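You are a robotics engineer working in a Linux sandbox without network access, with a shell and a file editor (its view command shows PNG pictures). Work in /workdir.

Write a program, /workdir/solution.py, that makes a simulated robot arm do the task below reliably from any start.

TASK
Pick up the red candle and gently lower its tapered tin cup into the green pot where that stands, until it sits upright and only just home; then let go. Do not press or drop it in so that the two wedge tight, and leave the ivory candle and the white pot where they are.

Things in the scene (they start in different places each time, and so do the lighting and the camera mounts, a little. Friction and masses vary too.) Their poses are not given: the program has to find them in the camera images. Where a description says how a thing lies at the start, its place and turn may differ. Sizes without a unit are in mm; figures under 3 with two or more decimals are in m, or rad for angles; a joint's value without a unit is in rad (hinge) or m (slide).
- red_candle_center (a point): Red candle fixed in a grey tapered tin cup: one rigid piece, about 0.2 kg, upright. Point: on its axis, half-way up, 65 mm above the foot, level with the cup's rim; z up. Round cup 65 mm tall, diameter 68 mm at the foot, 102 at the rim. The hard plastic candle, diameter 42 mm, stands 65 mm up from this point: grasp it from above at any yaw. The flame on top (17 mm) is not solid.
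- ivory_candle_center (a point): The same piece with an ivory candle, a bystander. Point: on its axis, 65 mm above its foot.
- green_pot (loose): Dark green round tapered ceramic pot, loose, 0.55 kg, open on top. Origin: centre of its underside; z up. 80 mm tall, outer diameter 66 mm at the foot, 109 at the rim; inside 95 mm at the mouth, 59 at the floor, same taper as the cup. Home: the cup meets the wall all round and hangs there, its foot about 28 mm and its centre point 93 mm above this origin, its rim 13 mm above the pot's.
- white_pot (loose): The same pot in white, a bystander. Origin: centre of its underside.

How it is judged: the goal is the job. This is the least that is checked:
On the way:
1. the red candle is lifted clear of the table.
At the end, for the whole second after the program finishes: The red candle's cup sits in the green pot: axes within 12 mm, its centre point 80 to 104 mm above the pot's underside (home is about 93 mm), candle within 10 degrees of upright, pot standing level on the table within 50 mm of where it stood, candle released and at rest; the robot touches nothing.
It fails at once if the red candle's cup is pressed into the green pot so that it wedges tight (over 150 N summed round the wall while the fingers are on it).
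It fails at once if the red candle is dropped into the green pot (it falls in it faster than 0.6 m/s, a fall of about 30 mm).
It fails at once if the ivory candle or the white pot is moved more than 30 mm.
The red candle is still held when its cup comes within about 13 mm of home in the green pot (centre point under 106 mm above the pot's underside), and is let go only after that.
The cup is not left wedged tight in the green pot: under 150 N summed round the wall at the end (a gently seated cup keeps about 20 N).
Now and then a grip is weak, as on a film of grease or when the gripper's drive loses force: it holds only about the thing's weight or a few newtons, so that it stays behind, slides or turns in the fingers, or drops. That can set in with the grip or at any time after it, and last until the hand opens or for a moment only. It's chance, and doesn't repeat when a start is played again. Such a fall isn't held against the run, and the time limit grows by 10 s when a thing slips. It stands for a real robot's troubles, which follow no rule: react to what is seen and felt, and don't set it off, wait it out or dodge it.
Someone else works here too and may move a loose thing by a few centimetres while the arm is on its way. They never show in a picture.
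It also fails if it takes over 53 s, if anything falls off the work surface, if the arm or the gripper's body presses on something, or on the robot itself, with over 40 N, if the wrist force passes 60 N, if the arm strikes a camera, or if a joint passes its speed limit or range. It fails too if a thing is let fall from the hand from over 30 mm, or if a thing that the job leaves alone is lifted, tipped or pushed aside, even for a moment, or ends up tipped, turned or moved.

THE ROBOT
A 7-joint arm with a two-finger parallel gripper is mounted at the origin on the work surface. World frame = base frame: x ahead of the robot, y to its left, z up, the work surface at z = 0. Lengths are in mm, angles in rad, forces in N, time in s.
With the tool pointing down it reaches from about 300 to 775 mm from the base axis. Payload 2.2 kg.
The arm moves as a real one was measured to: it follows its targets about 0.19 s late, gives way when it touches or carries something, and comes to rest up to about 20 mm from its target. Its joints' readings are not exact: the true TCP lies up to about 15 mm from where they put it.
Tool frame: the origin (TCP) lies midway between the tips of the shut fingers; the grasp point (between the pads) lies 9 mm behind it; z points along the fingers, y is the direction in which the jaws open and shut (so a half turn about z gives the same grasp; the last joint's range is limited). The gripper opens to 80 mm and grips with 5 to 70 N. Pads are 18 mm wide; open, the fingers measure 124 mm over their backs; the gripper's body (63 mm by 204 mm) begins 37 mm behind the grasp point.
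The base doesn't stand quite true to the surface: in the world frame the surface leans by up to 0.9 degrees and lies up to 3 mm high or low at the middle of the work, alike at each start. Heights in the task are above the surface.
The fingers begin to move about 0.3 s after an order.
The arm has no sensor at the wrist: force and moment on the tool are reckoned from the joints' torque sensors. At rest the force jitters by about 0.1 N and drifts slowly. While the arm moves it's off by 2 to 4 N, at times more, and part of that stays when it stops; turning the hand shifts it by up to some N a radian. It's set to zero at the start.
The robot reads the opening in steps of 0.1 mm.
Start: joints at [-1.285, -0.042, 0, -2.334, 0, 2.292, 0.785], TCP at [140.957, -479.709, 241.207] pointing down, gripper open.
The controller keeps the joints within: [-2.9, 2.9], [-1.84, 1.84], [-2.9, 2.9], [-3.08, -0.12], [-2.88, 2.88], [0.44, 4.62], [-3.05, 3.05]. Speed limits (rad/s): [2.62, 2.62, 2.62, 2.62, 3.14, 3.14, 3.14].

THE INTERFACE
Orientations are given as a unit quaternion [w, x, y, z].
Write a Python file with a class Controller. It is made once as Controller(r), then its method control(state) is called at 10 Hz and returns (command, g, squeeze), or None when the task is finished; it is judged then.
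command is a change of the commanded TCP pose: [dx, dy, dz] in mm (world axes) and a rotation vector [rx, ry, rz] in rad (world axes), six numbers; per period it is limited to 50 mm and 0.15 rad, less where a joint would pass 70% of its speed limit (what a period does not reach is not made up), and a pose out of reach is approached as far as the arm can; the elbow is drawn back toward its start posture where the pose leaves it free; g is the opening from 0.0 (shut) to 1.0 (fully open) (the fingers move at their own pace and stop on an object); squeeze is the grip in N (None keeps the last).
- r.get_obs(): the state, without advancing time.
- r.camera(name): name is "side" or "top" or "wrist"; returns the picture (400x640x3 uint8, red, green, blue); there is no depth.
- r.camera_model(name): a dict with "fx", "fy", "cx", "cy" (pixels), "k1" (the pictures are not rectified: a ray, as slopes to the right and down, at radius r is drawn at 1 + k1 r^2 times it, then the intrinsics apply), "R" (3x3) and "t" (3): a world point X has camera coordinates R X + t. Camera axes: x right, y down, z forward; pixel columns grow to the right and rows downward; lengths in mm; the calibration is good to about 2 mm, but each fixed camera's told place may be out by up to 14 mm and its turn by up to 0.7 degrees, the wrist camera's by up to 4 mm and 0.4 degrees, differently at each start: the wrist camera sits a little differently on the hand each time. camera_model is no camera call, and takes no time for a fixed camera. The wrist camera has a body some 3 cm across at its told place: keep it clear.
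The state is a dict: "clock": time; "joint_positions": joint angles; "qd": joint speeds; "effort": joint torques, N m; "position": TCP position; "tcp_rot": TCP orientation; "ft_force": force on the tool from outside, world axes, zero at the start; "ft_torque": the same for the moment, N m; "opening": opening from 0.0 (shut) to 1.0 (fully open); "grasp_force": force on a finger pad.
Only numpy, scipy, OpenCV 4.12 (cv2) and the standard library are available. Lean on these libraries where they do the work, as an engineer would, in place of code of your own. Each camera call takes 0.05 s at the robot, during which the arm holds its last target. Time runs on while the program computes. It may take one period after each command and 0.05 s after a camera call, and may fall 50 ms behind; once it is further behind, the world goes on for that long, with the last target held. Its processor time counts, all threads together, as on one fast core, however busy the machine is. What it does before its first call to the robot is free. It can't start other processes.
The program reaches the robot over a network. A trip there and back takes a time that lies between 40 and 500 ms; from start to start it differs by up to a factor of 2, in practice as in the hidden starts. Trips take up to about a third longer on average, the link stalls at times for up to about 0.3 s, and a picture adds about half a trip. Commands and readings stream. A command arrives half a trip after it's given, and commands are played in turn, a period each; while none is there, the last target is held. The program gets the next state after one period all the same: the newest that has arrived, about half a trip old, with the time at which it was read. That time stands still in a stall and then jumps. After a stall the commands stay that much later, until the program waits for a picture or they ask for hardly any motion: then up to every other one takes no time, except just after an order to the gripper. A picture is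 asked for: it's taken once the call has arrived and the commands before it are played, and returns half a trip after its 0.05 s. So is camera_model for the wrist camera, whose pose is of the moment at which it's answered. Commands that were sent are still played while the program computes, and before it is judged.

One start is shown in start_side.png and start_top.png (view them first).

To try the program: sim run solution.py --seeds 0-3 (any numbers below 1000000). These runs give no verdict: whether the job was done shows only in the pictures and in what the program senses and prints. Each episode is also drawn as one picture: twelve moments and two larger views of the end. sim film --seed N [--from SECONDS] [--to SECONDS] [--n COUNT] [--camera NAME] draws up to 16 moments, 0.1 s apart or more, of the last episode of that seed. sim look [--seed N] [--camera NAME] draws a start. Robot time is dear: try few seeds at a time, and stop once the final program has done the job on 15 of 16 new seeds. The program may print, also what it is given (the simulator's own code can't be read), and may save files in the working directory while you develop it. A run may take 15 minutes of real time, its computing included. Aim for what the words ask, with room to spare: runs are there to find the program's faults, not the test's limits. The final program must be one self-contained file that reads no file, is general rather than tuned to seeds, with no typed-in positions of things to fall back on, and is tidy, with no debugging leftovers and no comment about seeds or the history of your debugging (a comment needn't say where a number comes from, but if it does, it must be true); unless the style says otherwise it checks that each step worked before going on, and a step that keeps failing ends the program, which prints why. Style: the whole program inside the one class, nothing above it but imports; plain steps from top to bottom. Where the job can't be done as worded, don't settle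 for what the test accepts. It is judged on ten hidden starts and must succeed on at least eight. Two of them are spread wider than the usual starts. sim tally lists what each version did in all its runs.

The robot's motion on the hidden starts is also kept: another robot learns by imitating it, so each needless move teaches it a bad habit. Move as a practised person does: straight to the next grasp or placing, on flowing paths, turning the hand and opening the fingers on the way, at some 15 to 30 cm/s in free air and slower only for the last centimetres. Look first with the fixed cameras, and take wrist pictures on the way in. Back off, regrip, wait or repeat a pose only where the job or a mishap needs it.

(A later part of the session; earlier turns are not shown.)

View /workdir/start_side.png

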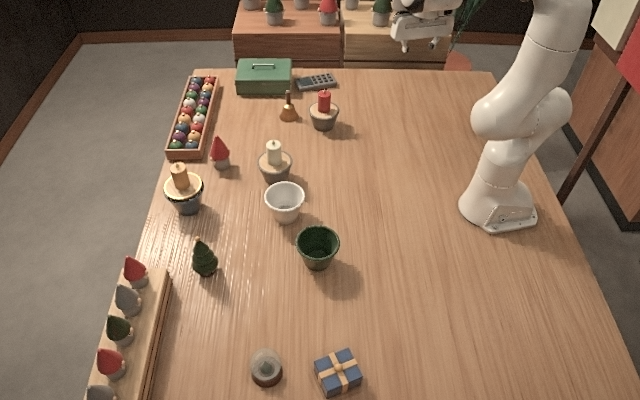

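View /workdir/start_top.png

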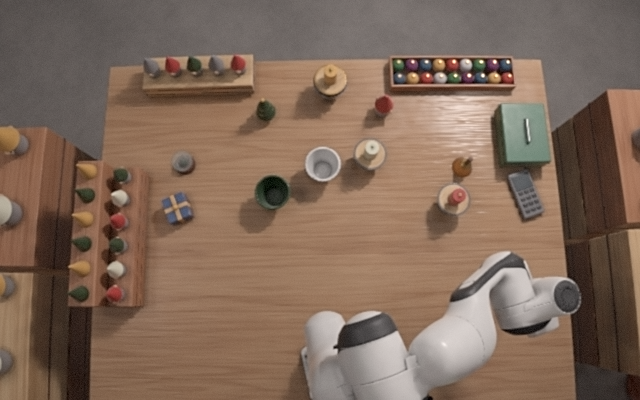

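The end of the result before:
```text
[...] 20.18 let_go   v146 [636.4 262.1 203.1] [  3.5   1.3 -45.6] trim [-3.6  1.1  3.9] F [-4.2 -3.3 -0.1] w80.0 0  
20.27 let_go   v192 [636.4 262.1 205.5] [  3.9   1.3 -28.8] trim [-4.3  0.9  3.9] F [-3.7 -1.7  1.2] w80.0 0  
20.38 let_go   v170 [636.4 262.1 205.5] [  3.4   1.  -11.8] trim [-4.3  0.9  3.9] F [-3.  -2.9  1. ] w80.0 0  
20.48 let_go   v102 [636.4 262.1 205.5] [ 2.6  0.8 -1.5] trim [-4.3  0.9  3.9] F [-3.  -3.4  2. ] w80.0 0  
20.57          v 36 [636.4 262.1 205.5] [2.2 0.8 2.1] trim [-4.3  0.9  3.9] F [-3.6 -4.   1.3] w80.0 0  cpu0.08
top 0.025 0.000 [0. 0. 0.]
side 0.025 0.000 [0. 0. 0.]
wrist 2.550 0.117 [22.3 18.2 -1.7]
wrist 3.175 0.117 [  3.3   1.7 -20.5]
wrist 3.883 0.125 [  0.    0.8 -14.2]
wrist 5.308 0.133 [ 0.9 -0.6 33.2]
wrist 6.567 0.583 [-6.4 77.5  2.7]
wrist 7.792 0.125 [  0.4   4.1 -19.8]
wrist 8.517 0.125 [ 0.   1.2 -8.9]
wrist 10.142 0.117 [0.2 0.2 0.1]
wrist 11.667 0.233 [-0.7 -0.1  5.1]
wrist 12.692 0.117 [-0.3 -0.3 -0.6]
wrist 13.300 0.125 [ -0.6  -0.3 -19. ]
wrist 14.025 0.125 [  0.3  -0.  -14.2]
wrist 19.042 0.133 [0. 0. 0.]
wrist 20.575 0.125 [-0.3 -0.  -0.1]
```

```bash
cd /workdir; sim run solution.py --seeds 100-107
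```

```text
seed 100: ran (13.56 s)
  peaks (forces smoothed over 0.04 s; joint_speed as a share of its limit): {'wrist_N': 3.67, 'joint_speed': 0.26}
  printed:
    Set down 2.5 mm over home, 1.9 mm off the axis.
    Let go: it rests 0.4 mm over home, 0.6 mm off the axis.
    Done: the red candle sits in the green pot.
seed 101: ran (14.93 s, 0.12 s of it while the program computed)
  peaks (forces smoothed over 0.04 s; joint_speed as a share of its limit): {'wrist_N': 3.64, 'joint_speed': 0.21}
  printed:
    Set down -0.4 mm over home, 0.9 mm off the axis.
    Let go: it rests -2.0 mm over home, 0.9 mm off the axis.
    Done: the red candle sits in the green pot.
seed 102: ran (12.92 s, 0.05 s of it while the program computed)
  peaks (forces smoothed over 0.04 s; joint_speed as a share of its limit): {'wrist_N': 3.09, 'joint_speed': 0.22}; upsets: ['red_candle was moved 26 mm at 2.4 s']
  printed:
    Set down 1.3 mm over home, 1.3 mm off the axis.
    Let go: it rests 0.7 mm over home, 0.7 mm off the axis.
    Done: the red candle sits in the green pot.
seed 103: ran (13.89 s, 0.05 s of it while the program computed)
  peaks (forces smoothed over 0.04 s; joint_speed as a share of its limit): {'wrist_N': 3.37, 'joint_speed': 0.24}; upsets: ['red_candle was moved 18 mm at 1.4 s']
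  printed:
    Set down 0.0 mm over home, 1.1 mm off the axis.
    Let go: it rests -0.3 mm over home, 1.0 mm off the axis.
    Done: the red candle sits in the green pot.
seed 104: ran (11.94 s)
  peaks (forces smoothed over 0.04 s; joint_speed as a share of its limit): {'wrist_N': 3.46, 'joint_speed': 0.33}
  printed:
    Set down -1.5 mm over home, 0.8 mm off the axis.
    Let go: it rests -2.3 mm over home, 0.7 mm off the axis.
    Done: the red candle sits in the green pot.
seed 105: ran (15.35 s)
  peaks (forces smoothed over 0.04 s; joint_speed as a share of its limit): {'wrist_N': 6.25, 'joint_speed': 0.2}; upsets: ['red_candle was moved 29 mm at 4.1 s']
  printed:
    Set down -1.3 mm over home, 0.9 mm off the axis.
    Let go: it rests -2.0 mm over home, 1.1 mm off the axis.
    Done: the red candle sits in the green pot.
seed 106: ran (12.38 s)
  peaks (forces smoothed over 0.04 s; joint_speed as a share of its limit): {'wrist_N': 3.93, 'joint_speed': 0.28}
  printed:
    Set down 0.4 mm over home, 1.3 mm off the axis.
    Let go: it rests -2.4 mm over home, 0.8 mm off the axis.
    Done: the red candle sits in the green pot.
seed 107: ran (17.32 s)
  peaks (forces smoothed over 0.04 s; joint_speed as a share of its limit): {'wrist_N': 3.38, 'joint_speed': 0.24}
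  printed:
    At 6.1 s: the candle slipped out of the fingers.
    Set down 1.6 mm over home, 1.4 mm off the axis.
    Let go: it rests -1.7 mm over home, 0.7 mm off the axis.
    Done: the red candle sits in the green pot.
seed 100 drawn, picture: /workdir/pics/film_31_100.png
seed 101 drawn, picture: /workdir/pics/film_31_101.png
seed 102 drawn, picture: /workdir/pics/film_31_102.png
seed 103 drawn, picture: /workdir/pics/film_31_103.png
seed 104 drawn, picture: /workdir/pics/film_31_104.png
seed 105 drawn, picture: /workdir/pics/film_31_105.png
seed 106 drawn, picture: /workdir/pics/film_31_106.png
seed 107 drawn, picture: /workdir/pics/film_31_107.png
8 run
```

View /workdir/pics/film_31_107.png

```bash
cd /workdir; sim film --seed 105 --from 3.6 --to 6.6 --n 16 --camera wrist; sim film --seed 107 --from 4.8 --to 7.8 --n 16 --camera wrist; sim tally | tail -3
```

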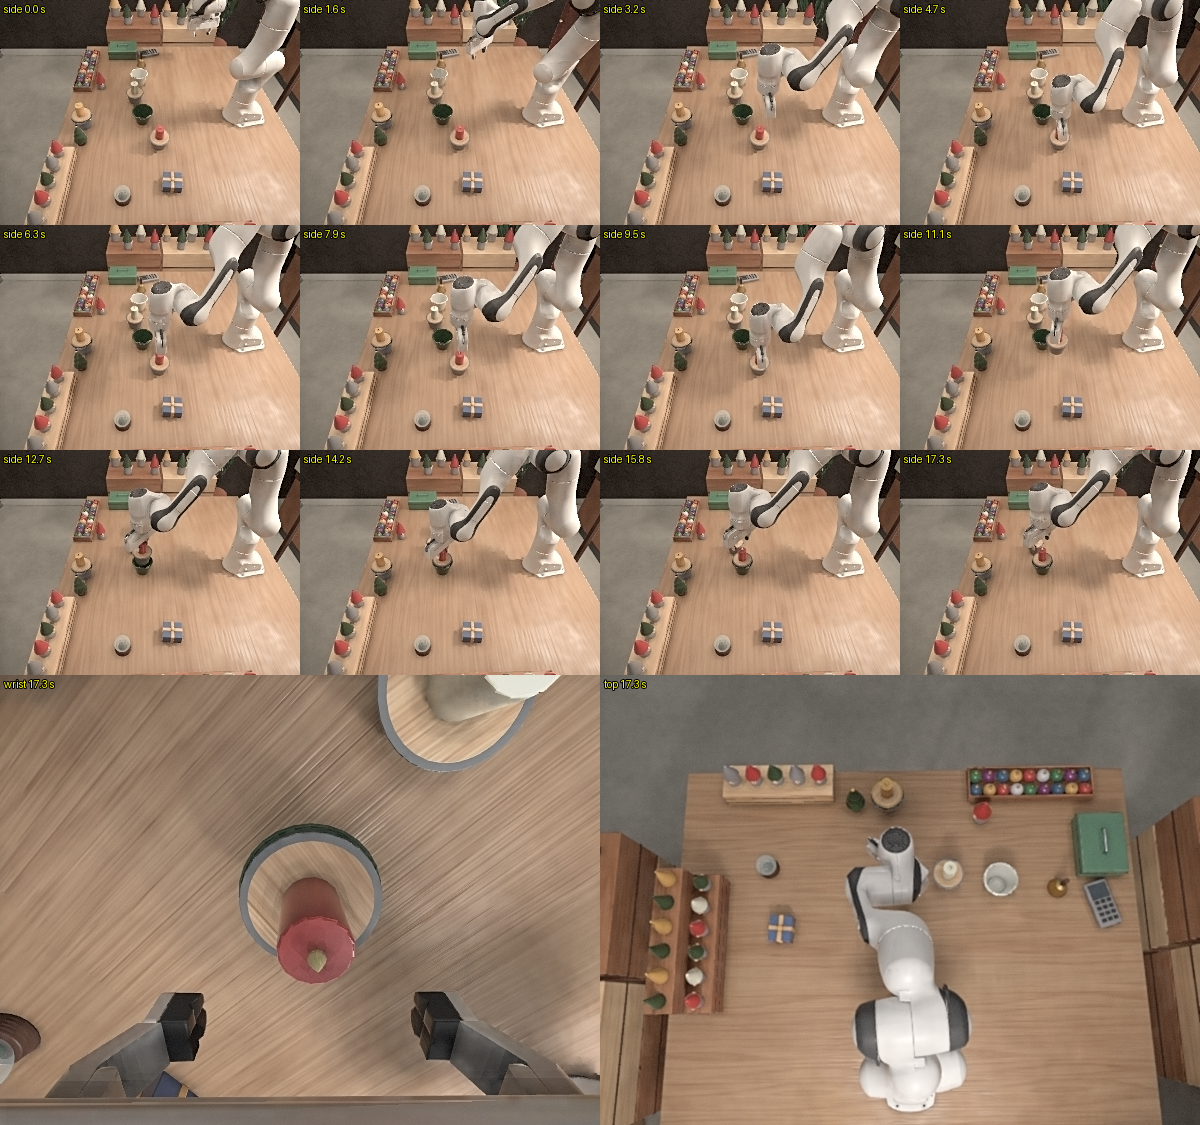

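```text
picture: /workdir/pics/part_1_105.png
picture: /workdir/pics/part_2_107.png
version 10, dev_d.py: 1 runs, on seeds 14; peak wrist force 4 N, highest fall 1 mm, largest shift of a thing to be left alone 3 mm
version 11, dev_d.py: 1 runs, on seeds 15; peak wrist force 4 N, highest fall 0 mm, largest shift of a thing to be left alone 3 mm
version 12, solution.py as it stands: 8 runs, on seeds 100-107; peak wrist force 6 N, highest fall 0 mm, largest shift of a thing to be left alone 1 mm
```

View /workdir/pics/part_1_105.png

View /workdir/pics/part_2_107.png

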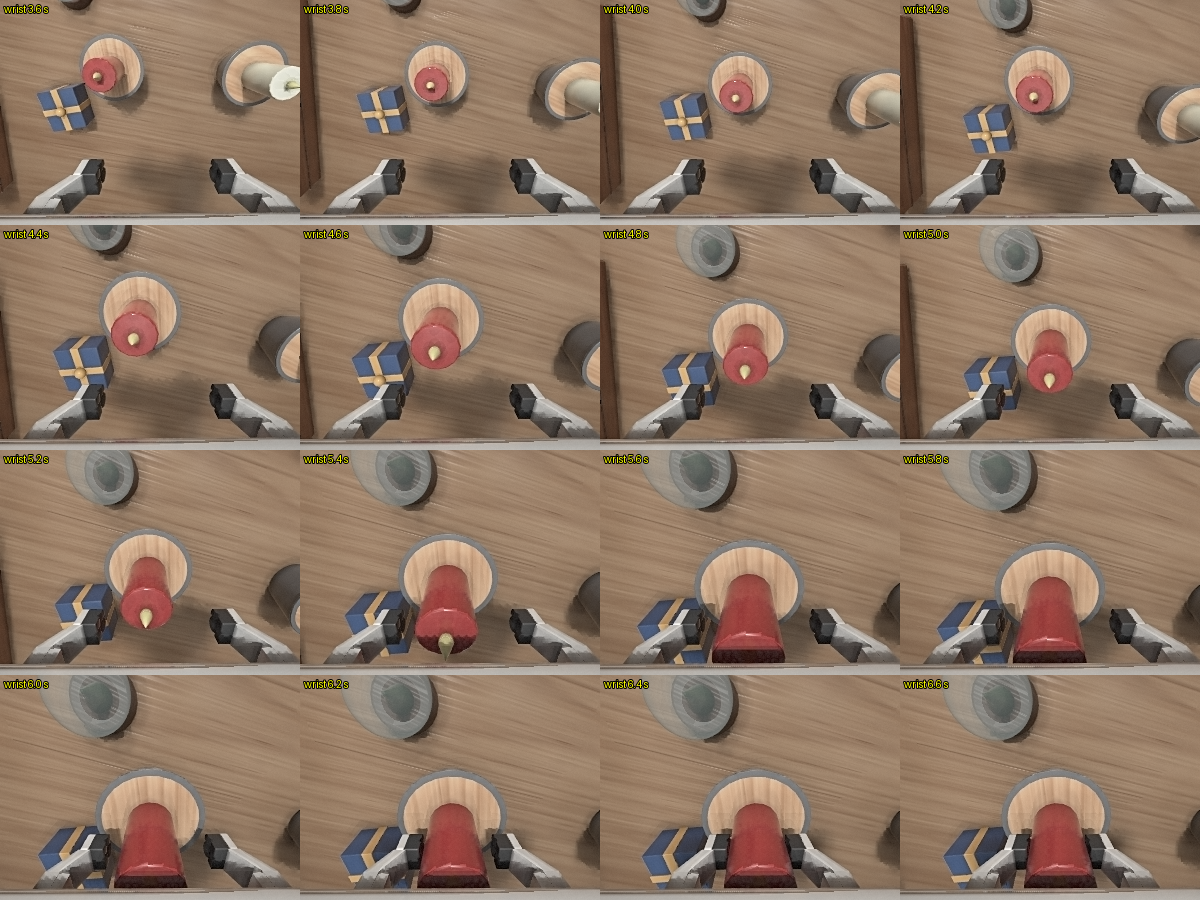

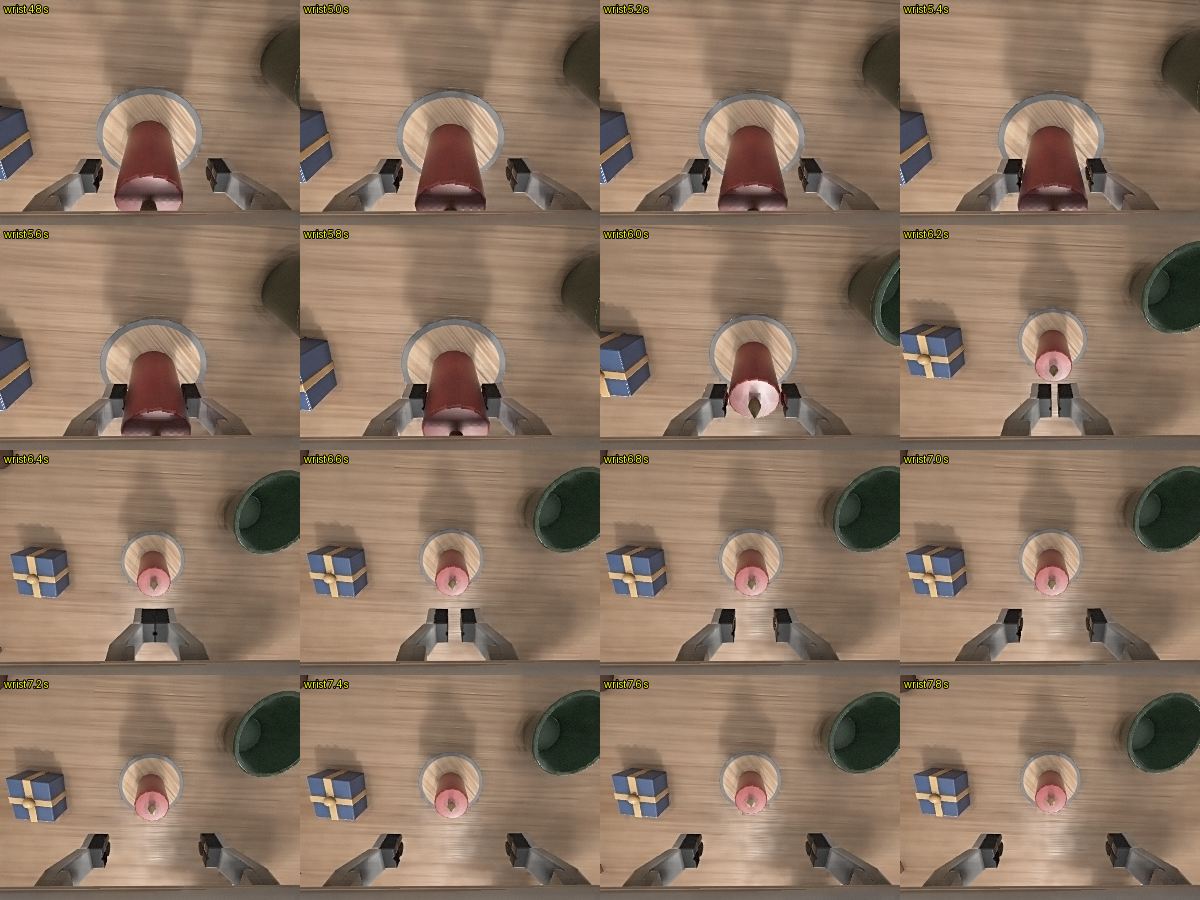

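```bash
cd /workdir; sim run solution.py --seeds 108-115; sim tally
```

```text
seed 108: ran (13.23 s)
  peaks (forces smoothed over 0.04 s; joint_speed as a share of its limit): {'wrist_N': 7.79, 'joint_speed': 0.2}; upsets: ['red_candle was moved 27 mm at 1.9 s']
  printed:
    Set down 0.6 mm over home, 0.9 mm off the axis.
    Let go: it rests 0.1 mm over home, 1.3 mm off the axis.
    Done: the red candle sits in the green pot.
seed 109: ran (12.12 s)
  peaks (forces smoothed over 0.04 s; joint_speed as a share of its limit): {'wrist_N': 6.02, 'joint_speed': 0.21}
  printed:
    Set down 0.2 mm over home, 1.0 mm off the axis.
    Let go: it rests -0.2 mm over home, 0.7 mm off the axis.
    Done: the red candle sits in the green pot.
seed 110: ran (12.87 s)
  peaks (forces smoothed over 0.04 s; joint_speed as a share of its limit): {'wrist_N': 4.15, 'joint_speed': 0.22}
  printed:
    Set down 1.1 mm over home, 1.3 mm off the axis.
    Let go: it rests -1.6 mm over home, 1.2 mm off the axis.
    Done: the red candle sits in the green pot.
seed 111: ran (13.36 s)
  peaks (forces smoothed over 0.04 s; joint_speed as a share of its limit): {'wrist_N': 3.54, 'joint_speed': 0.19}
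  printed:
    Set down 1.7 mm over home, 1.5 mm off the axis.
    Let go: it rests -1.0 mm over home, 0.9 mm off the axis.
    Done: the red candle sits in the green pot.
seed 112: ran (12.61 s)
  peaks (forces smoothed over 0.04 s; joint_speed as a share of its limit): {'wrist_N': 4.17, 'joint_speed': 0.23}
  printed:
    Set down 2.5 mm over home, 0.5 mm off the axis.
    Let go: it rests 0.2 mm over home, 0.6 mm off the axis.
    Done: the red candle sits in the green pot.
seed 113: ran (12.36 s)
  peaks (forces smoothed over 0.04 s; joint_speed as a share of its limit): {'wrist_N': 3.26, 'joint_speed': 0.26}
  printed:
    Set down 2.5 mm over home, 0.1 mm off the axis.
    Let go: it rests 0.5 mm over home, 0.8 mm off the axis.
    Done: the red candle sits in the green pot.
seed 114: ran (12.81 s)
  peaks (forces smoothed over 0.04 s; joint_speed as a share of its limit): {'wrist_N': 5.58, 'joint_speed': 0.2}
  printed:
    Set down 1.1 mm over home, 1.0 mm off the axis.
    Let go: it rests 0.6 mm over home, 0.9 mm off the axis.
    Done: the red candle sits in the green pot.
seed 115: ran (13.56 s, 0.12 s of it while the program computed)
  peaks (forces smoothed over 0.04 s; joint_speed as a share of its limit): {'wrist_N': 3.46, 'joint_speed': 0.19}
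  printed:
    Set down -0.8 mm over home, 1.4 mm off the axis.
    Let go: it rests -2.4 mm over home, 0.8 mm off the axis.
    Done: the red candle sits in the green pot.
seed 108 drawn, picture: /workdir/pics/film_39_108.png
seed 109 drawn, picture: /workdir/pics/film_39_109.png
seed 110 drawn, picture: /workdir/pics/film_39_110.png
seed 111 drawn, picture: /workdir/pics/film_39_111.png
seed 112 drawn, picture: /workdir/pics/film_39_112.png
seed 113 drawn, picture: /workdir/pics/film_39_113.png
seed 114 drawn, picture: /workdir/pics/film_39_114.png
seed 115 drawn, picture: /workdir/pics/film_39_115.png
8 run
version 1, probe0.py: 2 runs, on seeds 0-1; peak wrist force 0 N, highest fall 0 mm, largest shift of a thing to be left alone 0 mm
version 2, probe1.py: 2 runs, on seeds 0-1; peak wrist force 3 N, highest fall 0 mm, largest shift of a thing to be left alone 0 mm
version 3, dev.py: 2 runs, on seeds 2-3; peak wrist force 4 N, highest fall 0 mm, largest shift of a thing to be left alone 2 mm
version 4, dev.py: 4 runs, on seeds 4-7; peak wrist force 11 N, highest fall 0 mm, largest shift of a thing to be left alone 5 mm
version 5, dev.py: 2 runs, on seeds 4-5; peak wrist force 4 N, highest fall 0 mm, largest shift of a thing to be left alone 1 mm
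version 6, dev.py: 6 runs, on seeds 8-13; peak wrist force 6 N, highest fall 0 mm, largest shift of a thing to be left alone 1 mm
version 7, dev_a.py: 1 runs, on seeds 10; peak wrist force 4 N, highest fall 1 mm, largest shift of a thing to be left alone 1 mm
version 8, dev_b.py: 1 runs, on seeds 13; peak wrist force 4 N, highest fall 77 mm, largest shift of a thing to be left alone 0 mm
version 9, dev_c.py: 1 runs, on seeds 9; peak wrist force 5 N, highest fall 18 mm, largest shift of a thing to be left alone 2 mm
version 10, dev_d.py: 1 runs, on seeds 14; peak wrist force 4 N, highest fall 1 mm, largest shift of a thing to be left alone 3 mm
version 11, dev_d.py: 1 runs, on seeds 15; peak wrist force 4 N, highest fall 0 mm, largest shift of a thing to be left alone 3 mm
version 12, solution.py as it stands: 16 runs, on seeds 100-115; peak wrist force 8 N, highest fall 0 mm, largest shift of a thing to be left alone 1 mm
```

```bash
cd /workdir; python3 -c "
import cv2,numpy as np
I=[cv2.resize(cv2.imread(f'pics/film_{31 if s<108 else 39}_{s}.png')[675:,:600],(400,300)) for s in range(100,116)]
cv2.imwrite('m.png',np.vstack([np.hstack(I[i:i+4]) for i in range(0,16,4)]))"; mkdir -p dev; mv dev*.py e?.py ed.py t.py off.py show.py probe*.py vis0.py inject.py m0.png m1.png data dev/; ls; grep -n -i -E "seed|debug|open\(" solution.py
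```

View /workdir/m.png

```text
dev
m.png
pics
solution.py
start_side.png
start_top.png
mv: cannot stat 'ed.py': No such file or directory
```

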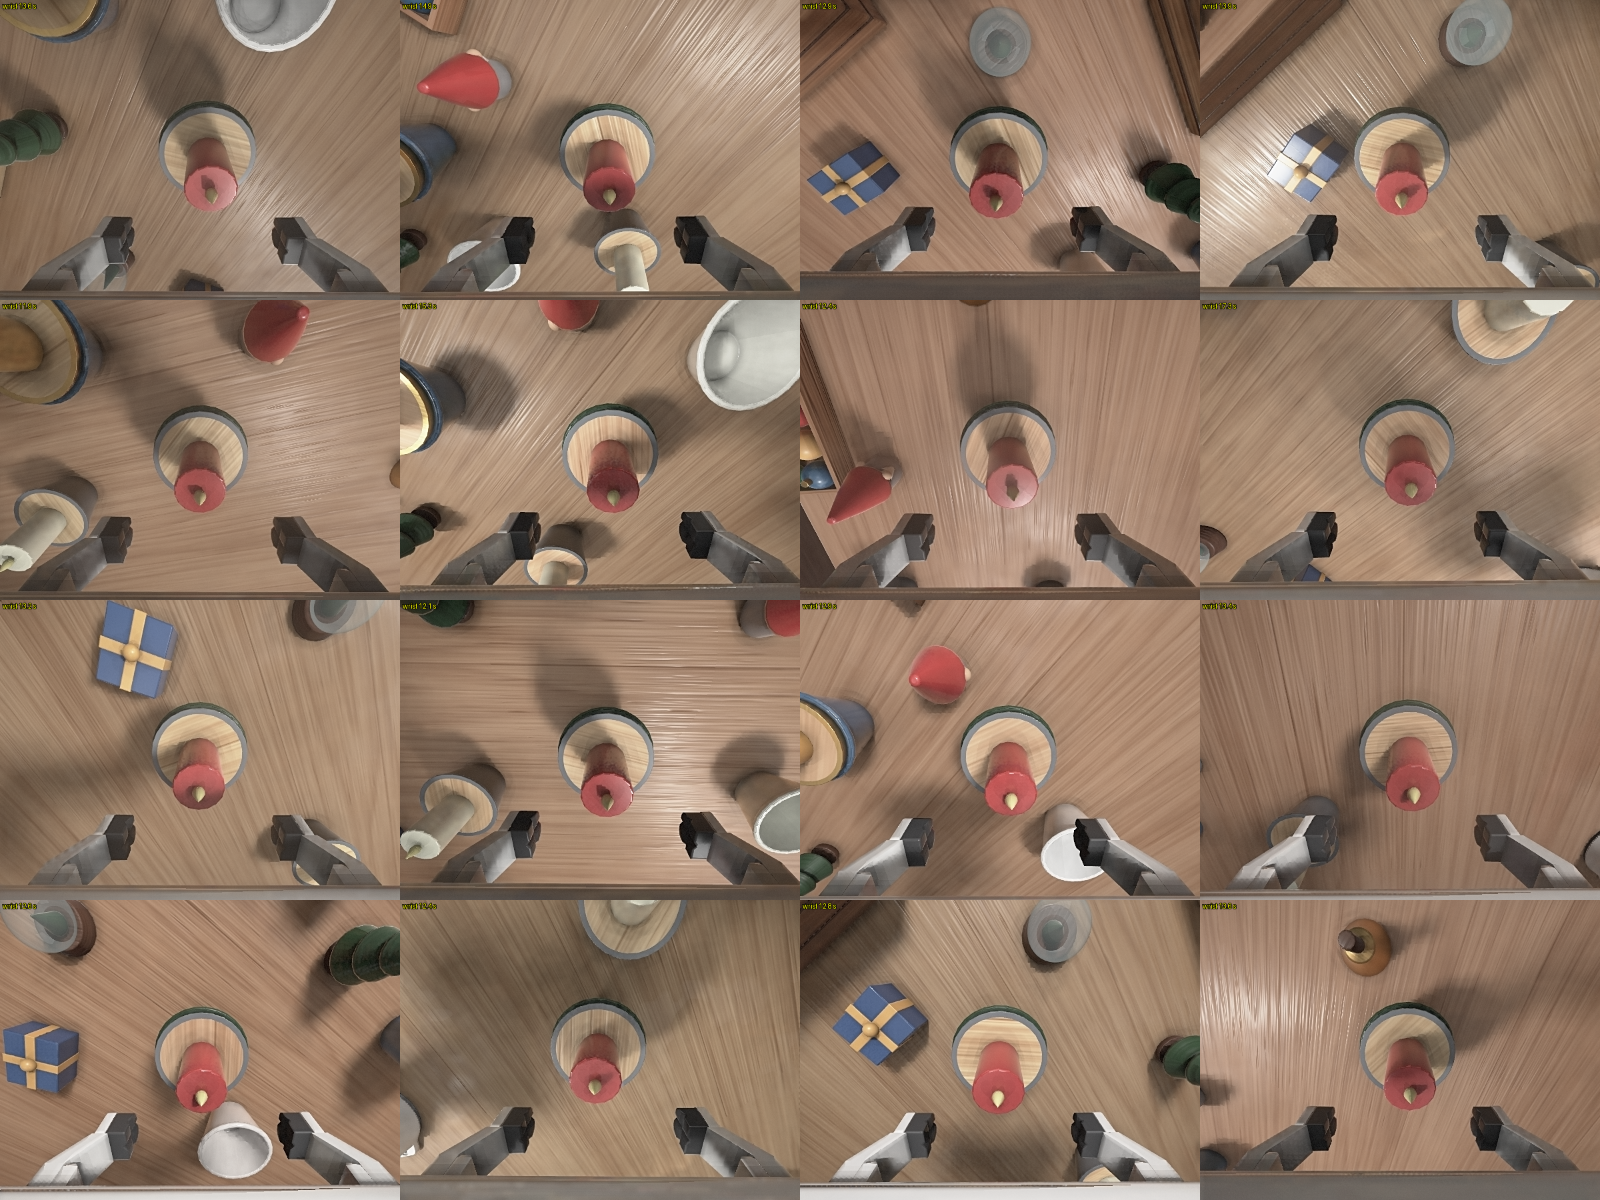

